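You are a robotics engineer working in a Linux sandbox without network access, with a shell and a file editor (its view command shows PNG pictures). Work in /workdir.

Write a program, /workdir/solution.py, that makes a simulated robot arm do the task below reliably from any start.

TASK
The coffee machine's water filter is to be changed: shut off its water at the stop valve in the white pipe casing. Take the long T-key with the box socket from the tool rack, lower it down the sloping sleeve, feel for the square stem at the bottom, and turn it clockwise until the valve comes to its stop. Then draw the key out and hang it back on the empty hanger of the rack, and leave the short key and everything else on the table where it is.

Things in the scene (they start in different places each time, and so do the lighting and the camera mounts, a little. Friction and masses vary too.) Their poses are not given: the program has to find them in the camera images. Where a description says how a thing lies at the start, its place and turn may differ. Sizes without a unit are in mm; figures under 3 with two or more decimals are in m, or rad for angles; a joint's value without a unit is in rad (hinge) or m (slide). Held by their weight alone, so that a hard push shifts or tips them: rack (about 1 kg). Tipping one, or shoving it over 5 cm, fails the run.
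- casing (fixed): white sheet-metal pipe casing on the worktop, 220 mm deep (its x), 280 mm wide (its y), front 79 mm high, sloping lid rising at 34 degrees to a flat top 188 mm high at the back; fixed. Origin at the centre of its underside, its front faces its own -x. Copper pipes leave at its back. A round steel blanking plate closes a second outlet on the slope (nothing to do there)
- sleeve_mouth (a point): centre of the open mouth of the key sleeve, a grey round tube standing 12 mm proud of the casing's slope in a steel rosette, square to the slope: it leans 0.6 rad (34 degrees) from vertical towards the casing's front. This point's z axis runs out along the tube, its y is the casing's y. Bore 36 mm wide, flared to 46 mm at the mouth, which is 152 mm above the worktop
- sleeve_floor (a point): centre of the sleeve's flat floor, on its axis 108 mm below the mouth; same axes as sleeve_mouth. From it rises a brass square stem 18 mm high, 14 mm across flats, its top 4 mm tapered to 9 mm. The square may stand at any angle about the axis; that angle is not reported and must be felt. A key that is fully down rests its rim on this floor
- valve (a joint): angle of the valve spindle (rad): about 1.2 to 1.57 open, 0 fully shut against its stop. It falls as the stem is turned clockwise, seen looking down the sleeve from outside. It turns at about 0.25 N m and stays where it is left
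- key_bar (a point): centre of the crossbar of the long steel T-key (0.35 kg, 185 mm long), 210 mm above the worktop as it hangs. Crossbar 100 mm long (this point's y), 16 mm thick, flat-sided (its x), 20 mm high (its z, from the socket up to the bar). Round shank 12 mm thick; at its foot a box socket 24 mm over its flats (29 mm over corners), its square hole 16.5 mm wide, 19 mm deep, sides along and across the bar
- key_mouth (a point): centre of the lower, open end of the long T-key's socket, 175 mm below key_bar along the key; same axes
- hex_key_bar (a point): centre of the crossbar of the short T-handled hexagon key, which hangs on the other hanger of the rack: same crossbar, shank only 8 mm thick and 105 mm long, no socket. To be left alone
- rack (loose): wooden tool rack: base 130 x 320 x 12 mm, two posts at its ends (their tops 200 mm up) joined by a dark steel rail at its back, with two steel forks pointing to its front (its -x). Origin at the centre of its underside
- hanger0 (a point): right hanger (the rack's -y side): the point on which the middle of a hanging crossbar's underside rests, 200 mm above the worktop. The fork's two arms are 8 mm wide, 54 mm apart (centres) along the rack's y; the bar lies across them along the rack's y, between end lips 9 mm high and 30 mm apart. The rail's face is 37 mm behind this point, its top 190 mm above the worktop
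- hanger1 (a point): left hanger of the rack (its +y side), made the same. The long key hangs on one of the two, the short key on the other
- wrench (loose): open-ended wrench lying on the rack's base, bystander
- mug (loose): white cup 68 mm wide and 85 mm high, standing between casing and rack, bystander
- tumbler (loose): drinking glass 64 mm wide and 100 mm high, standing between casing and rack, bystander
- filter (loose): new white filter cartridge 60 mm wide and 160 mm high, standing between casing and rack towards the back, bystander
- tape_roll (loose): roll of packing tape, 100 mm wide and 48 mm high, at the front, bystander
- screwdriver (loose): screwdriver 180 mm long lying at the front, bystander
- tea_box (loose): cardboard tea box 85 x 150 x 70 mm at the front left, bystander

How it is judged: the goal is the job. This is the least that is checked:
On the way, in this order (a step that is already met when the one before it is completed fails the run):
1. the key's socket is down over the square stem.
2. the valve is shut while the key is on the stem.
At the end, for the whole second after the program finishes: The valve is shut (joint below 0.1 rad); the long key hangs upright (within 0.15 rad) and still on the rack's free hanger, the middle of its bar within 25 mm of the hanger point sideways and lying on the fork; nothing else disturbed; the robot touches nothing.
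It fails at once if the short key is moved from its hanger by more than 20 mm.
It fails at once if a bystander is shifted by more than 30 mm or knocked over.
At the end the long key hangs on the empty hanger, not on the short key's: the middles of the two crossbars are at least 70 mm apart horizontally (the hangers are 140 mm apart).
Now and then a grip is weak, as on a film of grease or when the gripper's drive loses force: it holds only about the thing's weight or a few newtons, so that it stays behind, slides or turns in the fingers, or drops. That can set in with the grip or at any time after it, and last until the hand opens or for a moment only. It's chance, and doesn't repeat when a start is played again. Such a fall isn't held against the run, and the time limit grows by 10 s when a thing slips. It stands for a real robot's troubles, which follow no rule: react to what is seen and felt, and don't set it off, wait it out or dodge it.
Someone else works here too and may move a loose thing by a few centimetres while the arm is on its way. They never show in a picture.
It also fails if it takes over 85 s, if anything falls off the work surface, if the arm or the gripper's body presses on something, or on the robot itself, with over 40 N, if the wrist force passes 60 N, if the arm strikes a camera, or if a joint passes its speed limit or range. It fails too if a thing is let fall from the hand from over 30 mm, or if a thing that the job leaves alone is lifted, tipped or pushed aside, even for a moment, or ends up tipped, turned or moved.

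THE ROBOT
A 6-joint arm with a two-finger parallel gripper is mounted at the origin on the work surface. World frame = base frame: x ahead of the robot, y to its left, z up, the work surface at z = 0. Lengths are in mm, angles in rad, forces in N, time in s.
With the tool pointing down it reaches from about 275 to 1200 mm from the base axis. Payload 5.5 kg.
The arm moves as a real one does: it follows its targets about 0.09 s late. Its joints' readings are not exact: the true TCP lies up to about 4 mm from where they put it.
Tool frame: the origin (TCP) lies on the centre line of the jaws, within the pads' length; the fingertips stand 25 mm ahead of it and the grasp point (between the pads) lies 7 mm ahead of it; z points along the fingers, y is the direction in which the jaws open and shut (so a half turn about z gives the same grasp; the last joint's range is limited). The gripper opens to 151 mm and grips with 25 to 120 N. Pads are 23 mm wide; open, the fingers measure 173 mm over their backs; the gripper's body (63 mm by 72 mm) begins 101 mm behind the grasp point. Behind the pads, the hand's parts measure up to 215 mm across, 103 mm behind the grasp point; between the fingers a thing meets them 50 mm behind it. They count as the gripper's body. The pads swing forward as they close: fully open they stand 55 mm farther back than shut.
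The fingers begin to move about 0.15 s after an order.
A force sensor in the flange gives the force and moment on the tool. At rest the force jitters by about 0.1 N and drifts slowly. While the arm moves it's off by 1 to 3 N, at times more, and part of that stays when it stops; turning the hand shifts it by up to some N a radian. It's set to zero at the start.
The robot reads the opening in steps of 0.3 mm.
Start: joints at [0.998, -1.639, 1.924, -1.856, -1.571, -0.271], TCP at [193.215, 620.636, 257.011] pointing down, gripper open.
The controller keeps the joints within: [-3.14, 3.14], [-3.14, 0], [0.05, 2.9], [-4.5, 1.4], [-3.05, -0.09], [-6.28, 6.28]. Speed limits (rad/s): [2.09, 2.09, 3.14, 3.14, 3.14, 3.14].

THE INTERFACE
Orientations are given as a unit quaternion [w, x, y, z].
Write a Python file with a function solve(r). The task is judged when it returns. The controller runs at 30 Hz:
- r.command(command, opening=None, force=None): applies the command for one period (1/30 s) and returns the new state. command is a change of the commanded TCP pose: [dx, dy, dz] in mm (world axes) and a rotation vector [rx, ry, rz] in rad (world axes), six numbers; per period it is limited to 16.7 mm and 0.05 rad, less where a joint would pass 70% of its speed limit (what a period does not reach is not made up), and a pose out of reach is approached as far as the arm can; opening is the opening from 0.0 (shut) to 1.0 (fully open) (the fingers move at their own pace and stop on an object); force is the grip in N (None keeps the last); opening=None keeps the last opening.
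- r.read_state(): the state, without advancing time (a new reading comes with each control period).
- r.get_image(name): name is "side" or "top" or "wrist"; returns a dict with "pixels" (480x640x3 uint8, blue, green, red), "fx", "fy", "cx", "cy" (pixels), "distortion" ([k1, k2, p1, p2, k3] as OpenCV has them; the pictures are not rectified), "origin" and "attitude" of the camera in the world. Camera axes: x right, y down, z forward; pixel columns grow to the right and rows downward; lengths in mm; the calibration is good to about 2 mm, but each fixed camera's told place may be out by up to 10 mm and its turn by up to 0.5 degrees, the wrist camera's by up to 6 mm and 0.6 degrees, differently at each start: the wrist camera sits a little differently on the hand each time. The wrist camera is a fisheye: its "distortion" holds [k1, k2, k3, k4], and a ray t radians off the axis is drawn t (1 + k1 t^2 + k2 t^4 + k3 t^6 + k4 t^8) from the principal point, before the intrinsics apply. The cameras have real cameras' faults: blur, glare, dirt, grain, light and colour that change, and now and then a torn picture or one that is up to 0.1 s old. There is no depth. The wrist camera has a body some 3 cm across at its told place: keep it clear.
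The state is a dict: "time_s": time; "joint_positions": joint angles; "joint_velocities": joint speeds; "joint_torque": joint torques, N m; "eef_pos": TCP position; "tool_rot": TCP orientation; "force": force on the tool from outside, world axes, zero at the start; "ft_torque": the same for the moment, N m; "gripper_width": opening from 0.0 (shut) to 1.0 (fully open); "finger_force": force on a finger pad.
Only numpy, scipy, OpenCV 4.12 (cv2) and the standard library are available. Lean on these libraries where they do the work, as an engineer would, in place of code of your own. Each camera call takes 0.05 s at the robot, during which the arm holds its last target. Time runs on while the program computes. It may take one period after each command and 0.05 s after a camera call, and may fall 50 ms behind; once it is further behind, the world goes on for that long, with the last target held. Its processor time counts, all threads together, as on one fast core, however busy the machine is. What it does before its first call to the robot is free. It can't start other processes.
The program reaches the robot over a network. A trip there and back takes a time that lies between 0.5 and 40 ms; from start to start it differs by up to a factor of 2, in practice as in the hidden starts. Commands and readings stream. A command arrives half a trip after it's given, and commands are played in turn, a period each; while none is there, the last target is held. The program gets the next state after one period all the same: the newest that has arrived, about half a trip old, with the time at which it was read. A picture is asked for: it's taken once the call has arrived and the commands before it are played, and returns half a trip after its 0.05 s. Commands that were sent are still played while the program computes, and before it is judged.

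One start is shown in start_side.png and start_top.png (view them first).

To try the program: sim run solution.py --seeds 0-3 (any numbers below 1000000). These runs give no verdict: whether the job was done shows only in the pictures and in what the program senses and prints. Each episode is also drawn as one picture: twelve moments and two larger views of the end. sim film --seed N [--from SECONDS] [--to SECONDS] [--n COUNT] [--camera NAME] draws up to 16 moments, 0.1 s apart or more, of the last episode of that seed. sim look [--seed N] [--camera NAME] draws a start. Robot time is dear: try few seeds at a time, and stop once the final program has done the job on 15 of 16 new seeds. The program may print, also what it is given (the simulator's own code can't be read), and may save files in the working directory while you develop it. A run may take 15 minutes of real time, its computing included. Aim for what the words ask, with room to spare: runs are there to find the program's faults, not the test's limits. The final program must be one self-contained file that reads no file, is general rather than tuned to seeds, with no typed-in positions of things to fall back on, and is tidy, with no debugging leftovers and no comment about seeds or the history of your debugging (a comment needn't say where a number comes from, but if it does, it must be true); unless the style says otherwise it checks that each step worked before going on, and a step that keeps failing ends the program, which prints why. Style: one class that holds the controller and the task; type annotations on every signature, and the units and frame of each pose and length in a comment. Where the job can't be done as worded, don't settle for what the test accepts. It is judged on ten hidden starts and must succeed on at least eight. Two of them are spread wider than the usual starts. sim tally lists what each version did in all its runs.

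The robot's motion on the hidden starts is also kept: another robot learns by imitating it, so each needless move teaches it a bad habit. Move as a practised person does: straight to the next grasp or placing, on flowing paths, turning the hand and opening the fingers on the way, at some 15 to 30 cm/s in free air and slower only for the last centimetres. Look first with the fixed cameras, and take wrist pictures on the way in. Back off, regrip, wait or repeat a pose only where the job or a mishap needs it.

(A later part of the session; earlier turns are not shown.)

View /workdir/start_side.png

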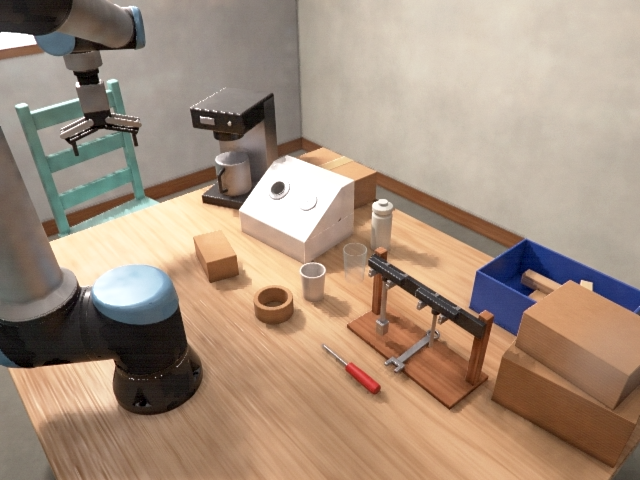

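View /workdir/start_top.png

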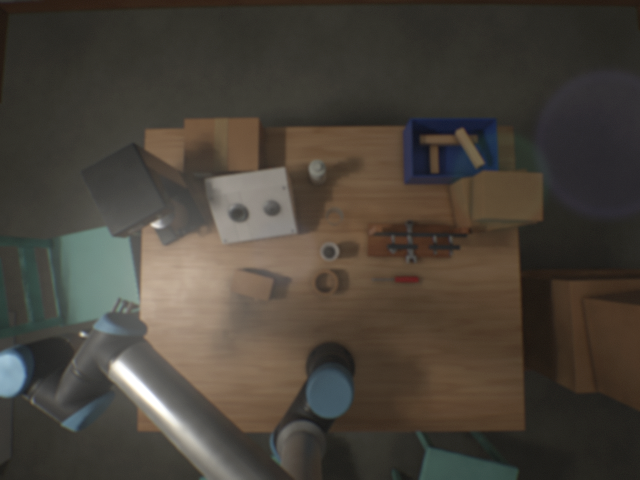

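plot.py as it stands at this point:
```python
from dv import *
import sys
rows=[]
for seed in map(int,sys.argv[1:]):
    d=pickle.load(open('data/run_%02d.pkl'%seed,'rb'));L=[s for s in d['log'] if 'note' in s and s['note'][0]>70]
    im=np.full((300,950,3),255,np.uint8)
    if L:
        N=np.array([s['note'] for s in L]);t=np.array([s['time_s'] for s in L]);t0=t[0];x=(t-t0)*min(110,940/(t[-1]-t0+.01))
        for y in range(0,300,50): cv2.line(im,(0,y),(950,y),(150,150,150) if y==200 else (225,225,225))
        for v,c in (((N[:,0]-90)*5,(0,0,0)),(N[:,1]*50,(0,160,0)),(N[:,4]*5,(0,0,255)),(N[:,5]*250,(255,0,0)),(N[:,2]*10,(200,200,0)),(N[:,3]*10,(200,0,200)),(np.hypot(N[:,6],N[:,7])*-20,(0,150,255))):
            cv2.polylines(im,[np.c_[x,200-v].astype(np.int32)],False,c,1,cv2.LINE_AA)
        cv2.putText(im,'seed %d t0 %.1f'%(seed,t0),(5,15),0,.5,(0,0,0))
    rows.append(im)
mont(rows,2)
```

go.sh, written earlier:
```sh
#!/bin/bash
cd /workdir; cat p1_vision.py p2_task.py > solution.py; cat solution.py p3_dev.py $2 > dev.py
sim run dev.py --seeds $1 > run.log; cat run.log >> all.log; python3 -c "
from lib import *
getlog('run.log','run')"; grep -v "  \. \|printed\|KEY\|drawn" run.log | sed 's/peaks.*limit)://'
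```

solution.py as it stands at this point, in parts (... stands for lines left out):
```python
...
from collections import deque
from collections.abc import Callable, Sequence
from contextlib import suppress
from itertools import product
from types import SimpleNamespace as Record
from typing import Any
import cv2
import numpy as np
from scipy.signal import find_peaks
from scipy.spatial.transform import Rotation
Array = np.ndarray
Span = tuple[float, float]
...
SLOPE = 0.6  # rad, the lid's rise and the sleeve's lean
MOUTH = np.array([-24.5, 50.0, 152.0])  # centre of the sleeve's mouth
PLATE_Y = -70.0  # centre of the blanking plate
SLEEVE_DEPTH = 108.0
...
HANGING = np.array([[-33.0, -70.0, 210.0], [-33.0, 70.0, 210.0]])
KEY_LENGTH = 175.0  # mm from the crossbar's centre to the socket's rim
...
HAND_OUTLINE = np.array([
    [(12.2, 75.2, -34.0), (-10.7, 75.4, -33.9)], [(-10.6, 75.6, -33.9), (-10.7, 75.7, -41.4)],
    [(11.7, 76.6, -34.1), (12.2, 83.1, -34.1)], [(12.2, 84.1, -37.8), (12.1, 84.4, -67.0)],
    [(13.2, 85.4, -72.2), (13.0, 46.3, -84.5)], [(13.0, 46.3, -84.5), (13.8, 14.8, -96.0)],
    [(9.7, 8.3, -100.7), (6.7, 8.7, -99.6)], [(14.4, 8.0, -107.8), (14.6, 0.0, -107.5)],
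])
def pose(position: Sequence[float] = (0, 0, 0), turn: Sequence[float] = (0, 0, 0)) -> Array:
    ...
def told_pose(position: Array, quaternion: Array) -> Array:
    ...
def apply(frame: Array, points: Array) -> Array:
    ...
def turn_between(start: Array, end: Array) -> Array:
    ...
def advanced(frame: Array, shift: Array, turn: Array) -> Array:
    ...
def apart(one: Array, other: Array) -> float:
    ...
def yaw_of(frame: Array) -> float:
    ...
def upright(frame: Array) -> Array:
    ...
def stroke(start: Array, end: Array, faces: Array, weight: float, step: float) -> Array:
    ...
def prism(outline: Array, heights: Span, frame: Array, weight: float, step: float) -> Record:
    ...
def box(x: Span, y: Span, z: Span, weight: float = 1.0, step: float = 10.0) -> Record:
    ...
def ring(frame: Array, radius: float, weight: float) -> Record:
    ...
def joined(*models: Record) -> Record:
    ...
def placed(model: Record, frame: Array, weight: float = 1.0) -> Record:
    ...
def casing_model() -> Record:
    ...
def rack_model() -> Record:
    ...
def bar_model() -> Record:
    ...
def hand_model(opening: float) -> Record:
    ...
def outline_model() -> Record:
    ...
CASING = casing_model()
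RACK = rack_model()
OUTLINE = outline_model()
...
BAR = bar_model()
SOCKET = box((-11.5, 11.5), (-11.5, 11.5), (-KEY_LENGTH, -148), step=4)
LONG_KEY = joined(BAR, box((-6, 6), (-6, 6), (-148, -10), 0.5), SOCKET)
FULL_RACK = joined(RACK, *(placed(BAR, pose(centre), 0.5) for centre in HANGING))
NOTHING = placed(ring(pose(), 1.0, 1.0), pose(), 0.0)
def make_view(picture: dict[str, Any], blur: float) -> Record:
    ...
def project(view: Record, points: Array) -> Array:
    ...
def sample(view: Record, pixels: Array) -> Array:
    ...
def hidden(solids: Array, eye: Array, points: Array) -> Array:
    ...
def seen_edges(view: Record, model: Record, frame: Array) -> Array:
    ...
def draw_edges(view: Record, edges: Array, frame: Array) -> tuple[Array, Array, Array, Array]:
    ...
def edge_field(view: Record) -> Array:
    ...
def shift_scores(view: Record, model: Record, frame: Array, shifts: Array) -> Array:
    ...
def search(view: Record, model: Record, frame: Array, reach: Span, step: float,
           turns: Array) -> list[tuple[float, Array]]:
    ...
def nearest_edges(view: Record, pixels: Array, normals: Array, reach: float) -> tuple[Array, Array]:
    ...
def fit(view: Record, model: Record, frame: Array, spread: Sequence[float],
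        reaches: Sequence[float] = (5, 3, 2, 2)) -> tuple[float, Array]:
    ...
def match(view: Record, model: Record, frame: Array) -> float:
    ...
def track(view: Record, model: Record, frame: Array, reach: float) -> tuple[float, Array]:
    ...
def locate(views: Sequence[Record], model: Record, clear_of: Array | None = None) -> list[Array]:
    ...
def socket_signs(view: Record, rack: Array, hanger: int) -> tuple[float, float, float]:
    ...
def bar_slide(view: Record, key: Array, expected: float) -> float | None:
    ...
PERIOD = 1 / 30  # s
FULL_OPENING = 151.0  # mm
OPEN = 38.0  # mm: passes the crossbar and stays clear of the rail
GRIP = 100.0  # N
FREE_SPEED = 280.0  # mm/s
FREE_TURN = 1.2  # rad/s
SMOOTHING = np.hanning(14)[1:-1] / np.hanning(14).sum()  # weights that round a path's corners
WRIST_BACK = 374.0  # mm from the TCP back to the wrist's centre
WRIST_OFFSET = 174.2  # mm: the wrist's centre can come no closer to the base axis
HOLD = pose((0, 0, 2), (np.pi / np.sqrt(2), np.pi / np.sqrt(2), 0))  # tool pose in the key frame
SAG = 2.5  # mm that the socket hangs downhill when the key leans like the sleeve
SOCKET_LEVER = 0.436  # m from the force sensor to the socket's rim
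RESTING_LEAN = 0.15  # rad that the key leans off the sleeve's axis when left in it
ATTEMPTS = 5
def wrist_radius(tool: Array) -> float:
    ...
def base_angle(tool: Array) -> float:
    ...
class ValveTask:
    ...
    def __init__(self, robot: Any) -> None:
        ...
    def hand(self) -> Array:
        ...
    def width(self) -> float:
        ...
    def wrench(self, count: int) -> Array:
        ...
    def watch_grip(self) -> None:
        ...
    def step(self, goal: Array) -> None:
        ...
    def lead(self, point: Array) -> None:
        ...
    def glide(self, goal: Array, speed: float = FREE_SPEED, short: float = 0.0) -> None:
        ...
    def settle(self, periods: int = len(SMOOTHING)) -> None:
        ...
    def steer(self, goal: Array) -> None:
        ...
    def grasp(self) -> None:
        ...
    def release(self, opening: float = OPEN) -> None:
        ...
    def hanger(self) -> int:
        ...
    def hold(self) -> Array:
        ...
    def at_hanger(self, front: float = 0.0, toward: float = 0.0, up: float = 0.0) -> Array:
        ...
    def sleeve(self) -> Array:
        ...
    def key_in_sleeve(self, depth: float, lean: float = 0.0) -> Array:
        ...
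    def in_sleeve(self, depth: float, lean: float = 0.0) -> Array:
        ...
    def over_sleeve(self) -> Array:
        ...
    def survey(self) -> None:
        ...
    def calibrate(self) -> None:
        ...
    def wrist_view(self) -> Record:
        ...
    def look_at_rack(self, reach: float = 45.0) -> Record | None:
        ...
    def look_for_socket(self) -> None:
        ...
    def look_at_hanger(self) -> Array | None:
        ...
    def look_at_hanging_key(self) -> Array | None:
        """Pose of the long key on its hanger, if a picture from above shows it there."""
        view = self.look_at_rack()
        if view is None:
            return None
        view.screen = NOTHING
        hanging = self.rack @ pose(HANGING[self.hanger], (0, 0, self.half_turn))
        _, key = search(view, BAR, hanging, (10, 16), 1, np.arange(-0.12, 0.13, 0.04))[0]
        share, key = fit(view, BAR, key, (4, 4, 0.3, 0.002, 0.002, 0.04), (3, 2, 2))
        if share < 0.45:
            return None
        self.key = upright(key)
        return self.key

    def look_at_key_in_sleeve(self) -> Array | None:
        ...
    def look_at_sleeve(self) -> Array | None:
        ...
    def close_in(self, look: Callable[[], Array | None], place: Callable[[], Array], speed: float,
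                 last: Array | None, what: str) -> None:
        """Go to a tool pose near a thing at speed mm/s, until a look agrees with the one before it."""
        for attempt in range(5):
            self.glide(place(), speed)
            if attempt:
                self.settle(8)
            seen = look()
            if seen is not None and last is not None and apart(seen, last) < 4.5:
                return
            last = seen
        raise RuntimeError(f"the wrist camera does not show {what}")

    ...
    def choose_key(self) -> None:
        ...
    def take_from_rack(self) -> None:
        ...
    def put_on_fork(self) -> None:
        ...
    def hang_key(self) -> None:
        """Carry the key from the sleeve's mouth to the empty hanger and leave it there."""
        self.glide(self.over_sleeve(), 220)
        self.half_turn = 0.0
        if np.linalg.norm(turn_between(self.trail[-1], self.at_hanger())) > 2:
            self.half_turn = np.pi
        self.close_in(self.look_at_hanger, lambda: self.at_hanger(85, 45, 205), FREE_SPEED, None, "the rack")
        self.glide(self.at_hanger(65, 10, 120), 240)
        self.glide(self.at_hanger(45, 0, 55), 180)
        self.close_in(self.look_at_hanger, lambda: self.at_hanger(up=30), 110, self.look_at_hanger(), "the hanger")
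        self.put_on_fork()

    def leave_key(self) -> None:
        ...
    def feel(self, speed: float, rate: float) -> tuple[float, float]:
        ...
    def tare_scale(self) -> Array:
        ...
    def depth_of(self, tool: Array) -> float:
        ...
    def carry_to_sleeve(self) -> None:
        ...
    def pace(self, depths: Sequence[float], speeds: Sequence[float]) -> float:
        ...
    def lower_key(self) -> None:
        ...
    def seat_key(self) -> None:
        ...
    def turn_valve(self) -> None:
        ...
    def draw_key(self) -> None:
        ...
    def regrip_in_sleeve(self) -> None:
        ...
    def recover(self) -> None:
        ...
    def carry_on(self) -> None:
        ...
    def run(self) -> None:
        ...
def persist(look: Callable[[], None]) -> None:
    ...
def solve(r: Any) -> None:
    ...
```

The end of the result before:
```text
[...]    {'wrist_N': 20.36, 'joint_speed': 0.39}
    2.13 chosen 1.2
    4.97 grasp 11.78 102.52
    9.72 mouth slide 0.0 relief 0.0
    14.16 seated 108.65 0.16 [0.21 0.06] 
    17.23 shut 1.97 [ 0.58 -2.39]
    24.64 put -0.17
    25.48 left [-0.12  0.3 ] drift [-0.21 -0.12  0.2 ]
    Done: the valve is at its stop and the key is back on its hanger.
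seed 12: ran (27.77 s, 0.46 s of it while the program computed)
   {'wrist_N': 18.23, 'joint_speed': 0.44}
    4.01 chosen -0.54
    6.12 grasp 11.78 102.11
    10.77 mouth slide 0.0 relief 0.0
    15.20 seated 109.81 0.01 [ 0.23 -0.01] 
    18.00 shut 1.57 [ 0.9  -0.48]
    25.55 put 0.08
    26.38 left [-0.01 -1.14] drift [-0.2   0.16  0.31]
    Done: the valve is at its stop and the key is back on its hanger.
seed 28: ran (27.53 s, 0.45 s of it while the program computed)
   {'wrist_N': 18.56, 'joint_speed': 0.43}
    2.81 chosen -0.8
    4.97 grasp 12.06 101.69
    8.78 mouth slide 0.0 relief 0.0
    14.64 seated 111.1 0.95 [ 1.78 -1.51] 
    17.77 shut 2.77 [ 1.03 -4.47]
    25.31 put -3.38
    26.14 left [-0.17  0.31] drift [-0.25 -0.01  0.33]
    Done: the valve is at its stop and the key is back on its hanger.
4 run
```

```bash
cd /workdir; sed -n 1,48p run.log; grep -A6 "seed 12: ran" run.log; python3 plot.py 0 11 12 28; ls -t pics | head -4
```

View /workdir/pics/a.png

```text
seed 0: ran (29.92 s, 0.74 s of it while the program computed)
  peaks (forces smoothed over 0.04 s; joint_speed as a share of its limit): {'wrist_N': 14.4, 'joint_speed': 0.5}
  printed:
    0.00  . survey -0.28 [562.62 181.54] [ 534.55 -156.28]
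    2.52  . evidence -0.71 [568.12 187.52]
    3.12  . evidence -1.61 [568.17 188.59]
    3.12 chosen -1.61
    3.67  . look_at_hanging_key [533.65 122.7  209.33] slide 0.0 hand [512. 121. 297.]
    4.02  . look_at_hanging_key [533.55 122.36 208.68] slide 0.0 hand [531. 121. 272.]
    5.22 grasp 12.06 101.67
    5.42 EVENT take_from_rack [13.74 56.52] [534. 122. 212.]
    5.56 EVENT take_from_rack [12.06 76.39] [533. 122. 217.]
    5.59 EVENT take_from_rack [ 10.65 108.06] [533. 122. 219.]
    7.64 put 6.39
    Mishap at 7.6 s: the key slid as it was lifted.
    8.74  . look_at_hanging_key [532.21 123.08 209.93] slide 0.0 hand [533. 122. 272.]
    9.05  . look_at_hanging_key [532.28 122.75 209.91] slide 0.0 hand [534. 122. 275.]
    10.26 grasp 11.78 102.06
    10.29 EVENT take_from_rack [ 11.78 102.07] [533. 123. 213.]
    12.01  . look_at_sleeve [ 507.12 -103.11  151.93] slide 0.0 hand [447.  52. 413.]
    12.92  . look_at_sleeve [508.46 -99.56 151.68] slide 0.0 hand [402. -83. 355.]
    13.33  . look_at_sleeve [510.23 -99.68 149.21] slide 0.0 hand [408. -84. 329.]
    13.84 mouth slide 0.0 relief 0.08
    18.48 seated 108.27 0.33 [ 0.76 -0.76] 
    21.61 shut 2.15 [ 1.71 -3.6 ]
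    23.98  . look_at_hanger [534.04 124.1  210.12] slide 0.0 hand [433.   7. 404.]
    24.37  . look_at_hanger [533.35 123.65 210.85] slide 0.0 hand [445.  75. 415.]
    25.24  . look_at_hanger [533.93 122.78 208.48] slide 0.0 hand [473. 119. 315.]
    25.82  . look_at_hanger [533.86 122.07 211.18] slide 0.0 hand [507. 125. 256.]
    27.70 put -0.17
    28.53  . look_at_hanging_key [533.9  121.27 210.7 ] slide 0.0 hand [534. 122. 278.]
    28.53 left [ 0. -1.] drift [-0.25  0.02  0.32]
    Done: the valve is at its stop and the key is back on its hanger.
    KEY 402600
seed 11: ran (26.86 s, 0.76 s of it while the program computed)
  peaks (forces smoothed over 0.04 s; joint_speed as a share of its limit): {'wrist_N': 20.36, 'joint_speed': 0.39}
  printed:
    0.00  . survey 0.3 [454.04 372.33] [ 508.58 -285.92]
    1.86  . evidence 0.75 [444.02 356.59]
    2.13  . evidence 1.2 [444.37 355.88]
    2.13 chosen 1.2
    2.70  . look_at_hanging_key [407.35 404.93 210.87] slide 0.0 hand [386. 419. 298.]
    3.14  . look_at_hanging_key [403.08 421.8  210.15] slide 0.0 hand [403. 417. 267.]
    3.77  . look_at_hanging_key [402.99 422.35 210.54] slide 0.0 hand [404. 419. 254.]
    4.97 grasp 11.78 102.52
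    8.05  . look_at_sleeve [ 523.82 -232.18  150.22] slide 0.0 hand [406. -32. 398.]
    8.95  . look_at_sleeve [ 522.19 -228.14  149.86] slide 0.0 hand [ 427. -164.  343.]
    9.32  . look_at_sleeve [ 521.96 -228.03  149.94] slide 0.0 hand [ 431. -166.  320.]
seed 12: ran (27.77 s, 0.46 s of it while the program computed)
  peaks (forces smoothed over 0.04 s; joint_speed as a share of its limit): {'wrist_N': 18.23, 'joint_speed': 0.44}
  printed:
    0.00  . survey -0.09 [ 562.3  -141.57] [578.95 238.96]
    3.40  . evidence -0.09 [ 554.63 -148.63]
    4.01  . evidence -0.54 [ 557.71 -149.92]
    4.01 chosen -0.54
a.png
film_68_28.png
film_68_12.png
film_68_11.png
```

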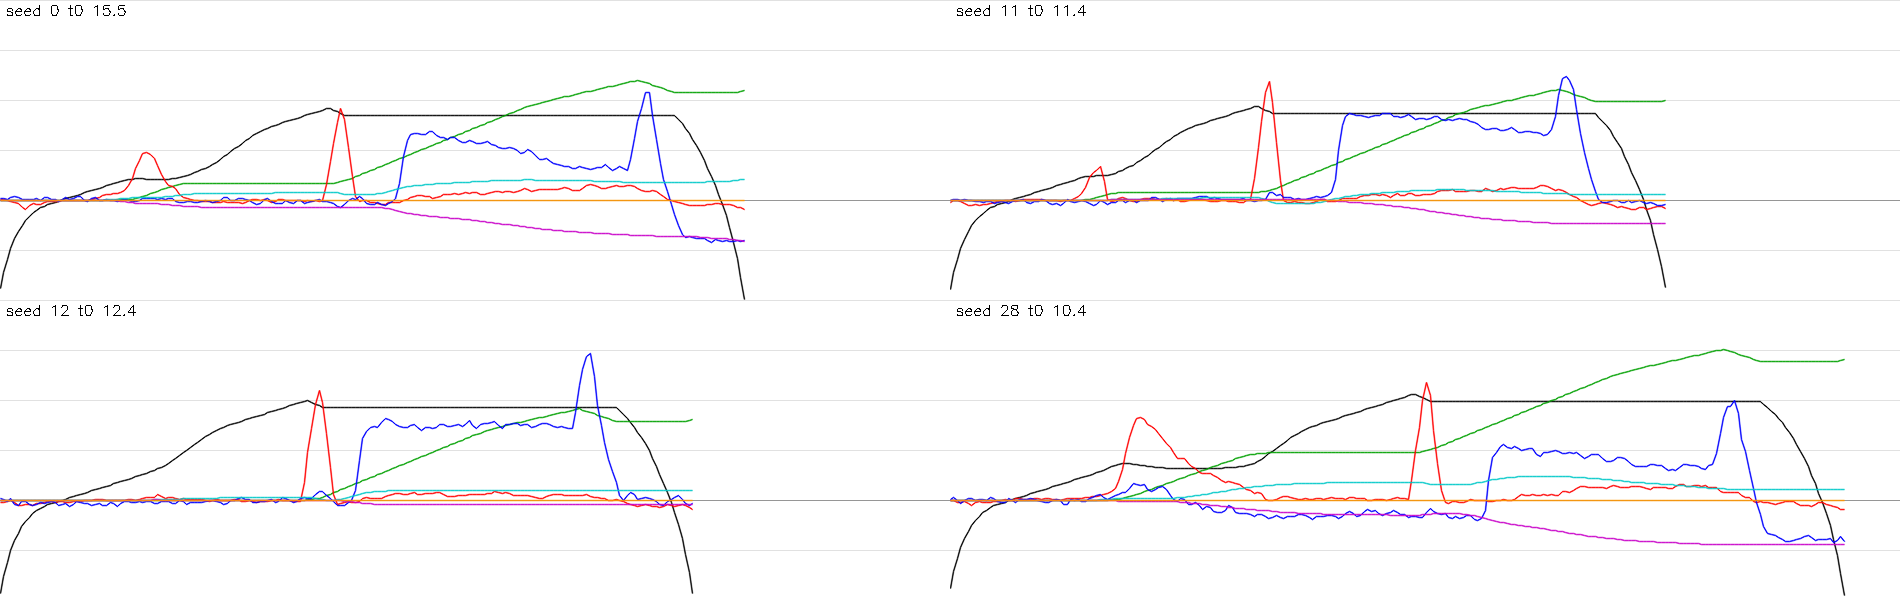

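```bash
cd /workdir; python3 - <<'E'
t=open('p2_task.py').read()
t=t.replace('''                 last: Array | None, what: str) -> None:
        """Go to a tool pose near a thing at speed mm/s, until a look agrees with the one before it."""''','''                 last: Array | None, what: str, within: float = 4.5) -> None:
        """Go to a tool pose near a thing at speed mm/s, until a look finds it within some mm of the last."""''').replace("apart(seen, last) < 4.5","apart(seen, last) < within")
t=t.replace('''lambda: self.at_hanger(85, 45, 205), FREE_SPEED, None, "the rack")''','''lambda: self.at_hanger(85, 45, 205), FREE_SPEED,
                      self.at_hanger(), "the rack", 15)''').replace("(10, 16), 1,","(8, 9), 1,")
open('p2_task.py','w').write(t)
E
mk(){ cat > inj_$1.py <<E
def INJECT(T):
    st={'on':None,'done':False}
    def hook(o,f):
        t=T.state['time_s']
        if st['on'] is None and T.holding and ($2): st['on']=t; print('INJECT',round(t,2))
        if st['on'] is not None and not st['done']:
            if o>0 or t>st['on']+$4: st['done']=True
            else: return $3/151,f
        return o,f
    return hook
E
}
mk stay "T.phase=='draw_key'" 19 0.9
mk turn "T.phase=='turn_valve' and T.spin>0.9" 18 99
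mk lift "T.phase=='take_from_rack'" 19 0.8
mk drop "T.phase=='carry_to_sleeve' and T.state['eef_pos'][2]>405" 20 0.5
./go.sh 13 inj_stay.py; grep "in_sleeve" run.log; ./go.sh 14 inj_turn.py; grep "in_sleeve" run.log;  ./go.sh 15 inj_lift.py; ./go.sh 16,17 inj_drop.py;grep hanging_key run.log; ls -t pics | head -5
```

```text
seed 13: ran (24.73 s, 0.45 s of it while the program computed)
   {'wrist_N': 17.16, 'joint_speed': 0.34}
    4.08 chosen -1.63
    6.19 grasp 11.78 102.47
    10.70 mouth slide 0.0 relief 0.0
    16.80 seated 104.34 1.91 [ 0.57 -2.96] 
    Mishap at 18.6 s: the valve stopped early.
    Stopped the wrist camera does not show the key in the sleeve
1 run
    20.83  . look_at_key_in_sleeve [441.08 263.95 202.86] slide 0.0 hand [424. 267. 219.]
    21.38  . look_at_key_in_sleeve [446.14 274.54 190.18] slide 0.0 hand [407. 256. 241.]
    21.94  . look_at_key_in_sleeve [439.22 263.06 201.81] slide 0.0 hand [412. 262. 232.]
    22.49  . look_at_key_in_sleeve [446.35 275.04 188.8 ] slide 0.0 hand [408. 255. 237.]
    23.07  . look_at_key_in_sleeve [440.9  264.12 203.11] slide 0.0 hand [411. 263. 230.]
seed 14: ran (47.48 s, 0.53 s of it while the program computed)
   {'wrist_N': 22.88, 'joint_speed': 0.41}
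    4.45 chosen -1.7
    6.62 grasp 12.06 102.05
    11.59 mouth slide 0.0 relief 0.0
    16.32 seated 112.04 0.01 [ 0.27 -0.03] 
    INJECT 17.39
    17.59 EVENT turn_valve [14.86 33.09] [530. 293. 207.]
    17.62 EVENT turn_valve [17.66  1.42] [530. 293. 207.]
    Mishap at 17.7 s: the valve's stop was not felt.
    21.58 grasp 12.62 100.1
    21.62 EVENT regrip_in_sleeve [ 12.62 100.  ] [513. 290. 191.]
    26.18 seated 113.6 0.91 [-0.03 -0.03] 
    Mishap at 27.6 s: the valve stopped early.
    31.44 grasp 12.62 99.89
    36.01 seated 113.5 1.35 [0. 0.] 
    37.14 shut 1.48 [-0.02 -0.62]
    45.26 put -3.64
    46.09 left [-0.25  3.1 ] drift [-0.16  0.19  0.3 ]
    Done: the valve is at its stop and the key is back on its hanger.
1 run
    19.69  . look_at_key_in_sleeve [513.54 289.99 189.36] slide 0.0 hand [489. 287. 220.]
    20.27  . look_at_key_in_sleeve [513.5  289.96 188.49] slide 0.0 hand [477. 285. 230.]
    21.62 EVENT regrip_in_sleeve [ 12.62 100.  ] [513. 290. 191.]
    29.58  . look_at_key_in_sleeve [510.72 291.92 190.93] slide 0.0 hand [489. 288. 218.]
    30.09  . look_at_key_in_sleeve [513.02 292.35 188.64] slide 0.0 hand [474. 287. 232.]
seed 15: stopped at 6.42 s: the force at the wrist passed 60 N (6.42 s, 0.48 s of it while the program computed)
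   {'wrist_N': 61.04, 'joint_speed': 0.26}
    2.67 chosen 1.16
    5.25 grasp 12.06 101.82
    INJECT 5.25
    5.45 EVENT take_from_rack [13.74 60.4 ] [560. 222. 212.]
    5.48 EVENT take_from_rack [17.94  0.  ] [559. 222. 212.]
    5.52 EVENT take_from_rack [18.78  0.  ] [559. 222. 213.]
    6.27 EVENT put_on_fork [17.38  0.  ] [560. 222. 245.]
    6.30 EVENT put_on_fork [12.62  0.58] [560. 222. 244.]
    6.33 EVENT put_on_fork [ 7.57 16.56] [560. 222. 243.]
    Mishap at 6.4 s: the key has left the fingers.
1 run
seed 16: ran (15.38 s, 0.51 s of it while the program computed)
   {'wrist_N': 10.3, 'joint_speed': 0.44}
    4.67 chosen -1.7
    6.83 grasp 12.06 101.92
    INJECT 8.48
    8.68 EVENT carry_to_sleeve [13.74 60.32] [ 451. -285.  413.]
    8.72 EVENT carry_to_sleeve [18.5  0. ] [ 451. -276.  413.]
    8.75 EVENT carry_to_sleeve [19.91  0.  ] [ 452. -267.  412.]
    9.22 EVENT carry_to_sleeve [18.5  0. ] [ 456. -137.  408.]
    9.25 EVENT carry_to_sleeve [13.74  0.  ] [ 457. -128.  407.]
    9.28 EVENT carry_to_sleeve [8.41 0.  ] [ 457. -118.  407.]
    Mishap at 9.3 s: the key has left the fingers.
    Stopped the wrist camera does not show the long key on its hanger
seed 17: ran (13.65 s, 0.53 s of it while the program computed)
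   {'wrist_N': 11.58, 'joint_speed': 0.37}
    3.06 chosen -1.55
    5.18 grasp 12.06 101.83
    INJECT 6.84
    7.04 EVENT carry_to_sleeve [13.74 61.8 ] [430.   7. 411.]
    7.08 EVENT carry_to_sleeve [18.5  0. ] [433.  -1. 410.]
    7.11 EVENT carry_to_sleeve [19.91  0.  ] [435. -10. 410.]
    7.62 EVENT carry_to_sleeve [18.5  0. ] [ 464. -125.  399.]
    7.66 EVENT carry_to_sleeve [13.74  0.  ] [ 467. -134.  398.]
    7.69 EVENT carry_to_sleeve [8.41 0.  ] [ 469. -142.  397.]
    Mishap at 7.7 s: the key has left the fingers.
    Stopped the wrist camera does not show the long key on its hanger
2 run
    5.26  . look_at_hanging_key [ 536.41 -370.79  207.51] slide 0.0 hand [ 519. -375.  296.]
    5.62  . look_at_hanging_key [ 536.22 -370.79  208.27] slide 0.0 hand [ 537. -371.  272.]
    11.95  . look_at_hanging_key None slide 0.0 hand [ 532. -350.  297.]
    12.31  . look_at_hanging_key None slide 0.0 hand [ 536. -370.  273.]
    12.66  . look_at_hanging_key None slide 0.0 hand [ 536. -370.  255.]
    13.02  . look_at_hanging_key None slide 0.0 hand [ 536. -370.  252.]
    13.37  . look_at_hanging_key None slide 0.0 hand [ 536. -370.  252.]
    13.72  . look_at_hanging_key None slide 0.0 hand [ 536. -370.  252.]
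    3.62  . look_at_hanging_key [507.12  74.15 208.88] slide 0.0 hand [486.  80. 298.]
    3.97  . look_at_hanging_key [507.19  74.13 208.96] slide 0.0 hand [506.  73. 273.]
    10.03  . look_at_hanging_key None slide 0.0 hand [506.  53. 297.]
    10.38  . look_at_hanging_key [515.91  66.35 209.03] slide 0.0 hand [507.  75. 273.]
    10.93  . look_at_hanging_key None slide 0.0 hand [514.  69. 253.]
    11.28  . look_at_hanging_key None slide 0.0 hand [516.  66. 253.]
    11.63  . look_at_hanging_key None slide 0.0 hand [516.  66. 253.]
    11.99  . look_at_hanging_key [512.08  83.46 209.43] slide 0.0 hand [516.  66. 253.]
film_73_17.png
film_73_16.png
film_71_15.png
film_70_14.png
film_69_13.png
```

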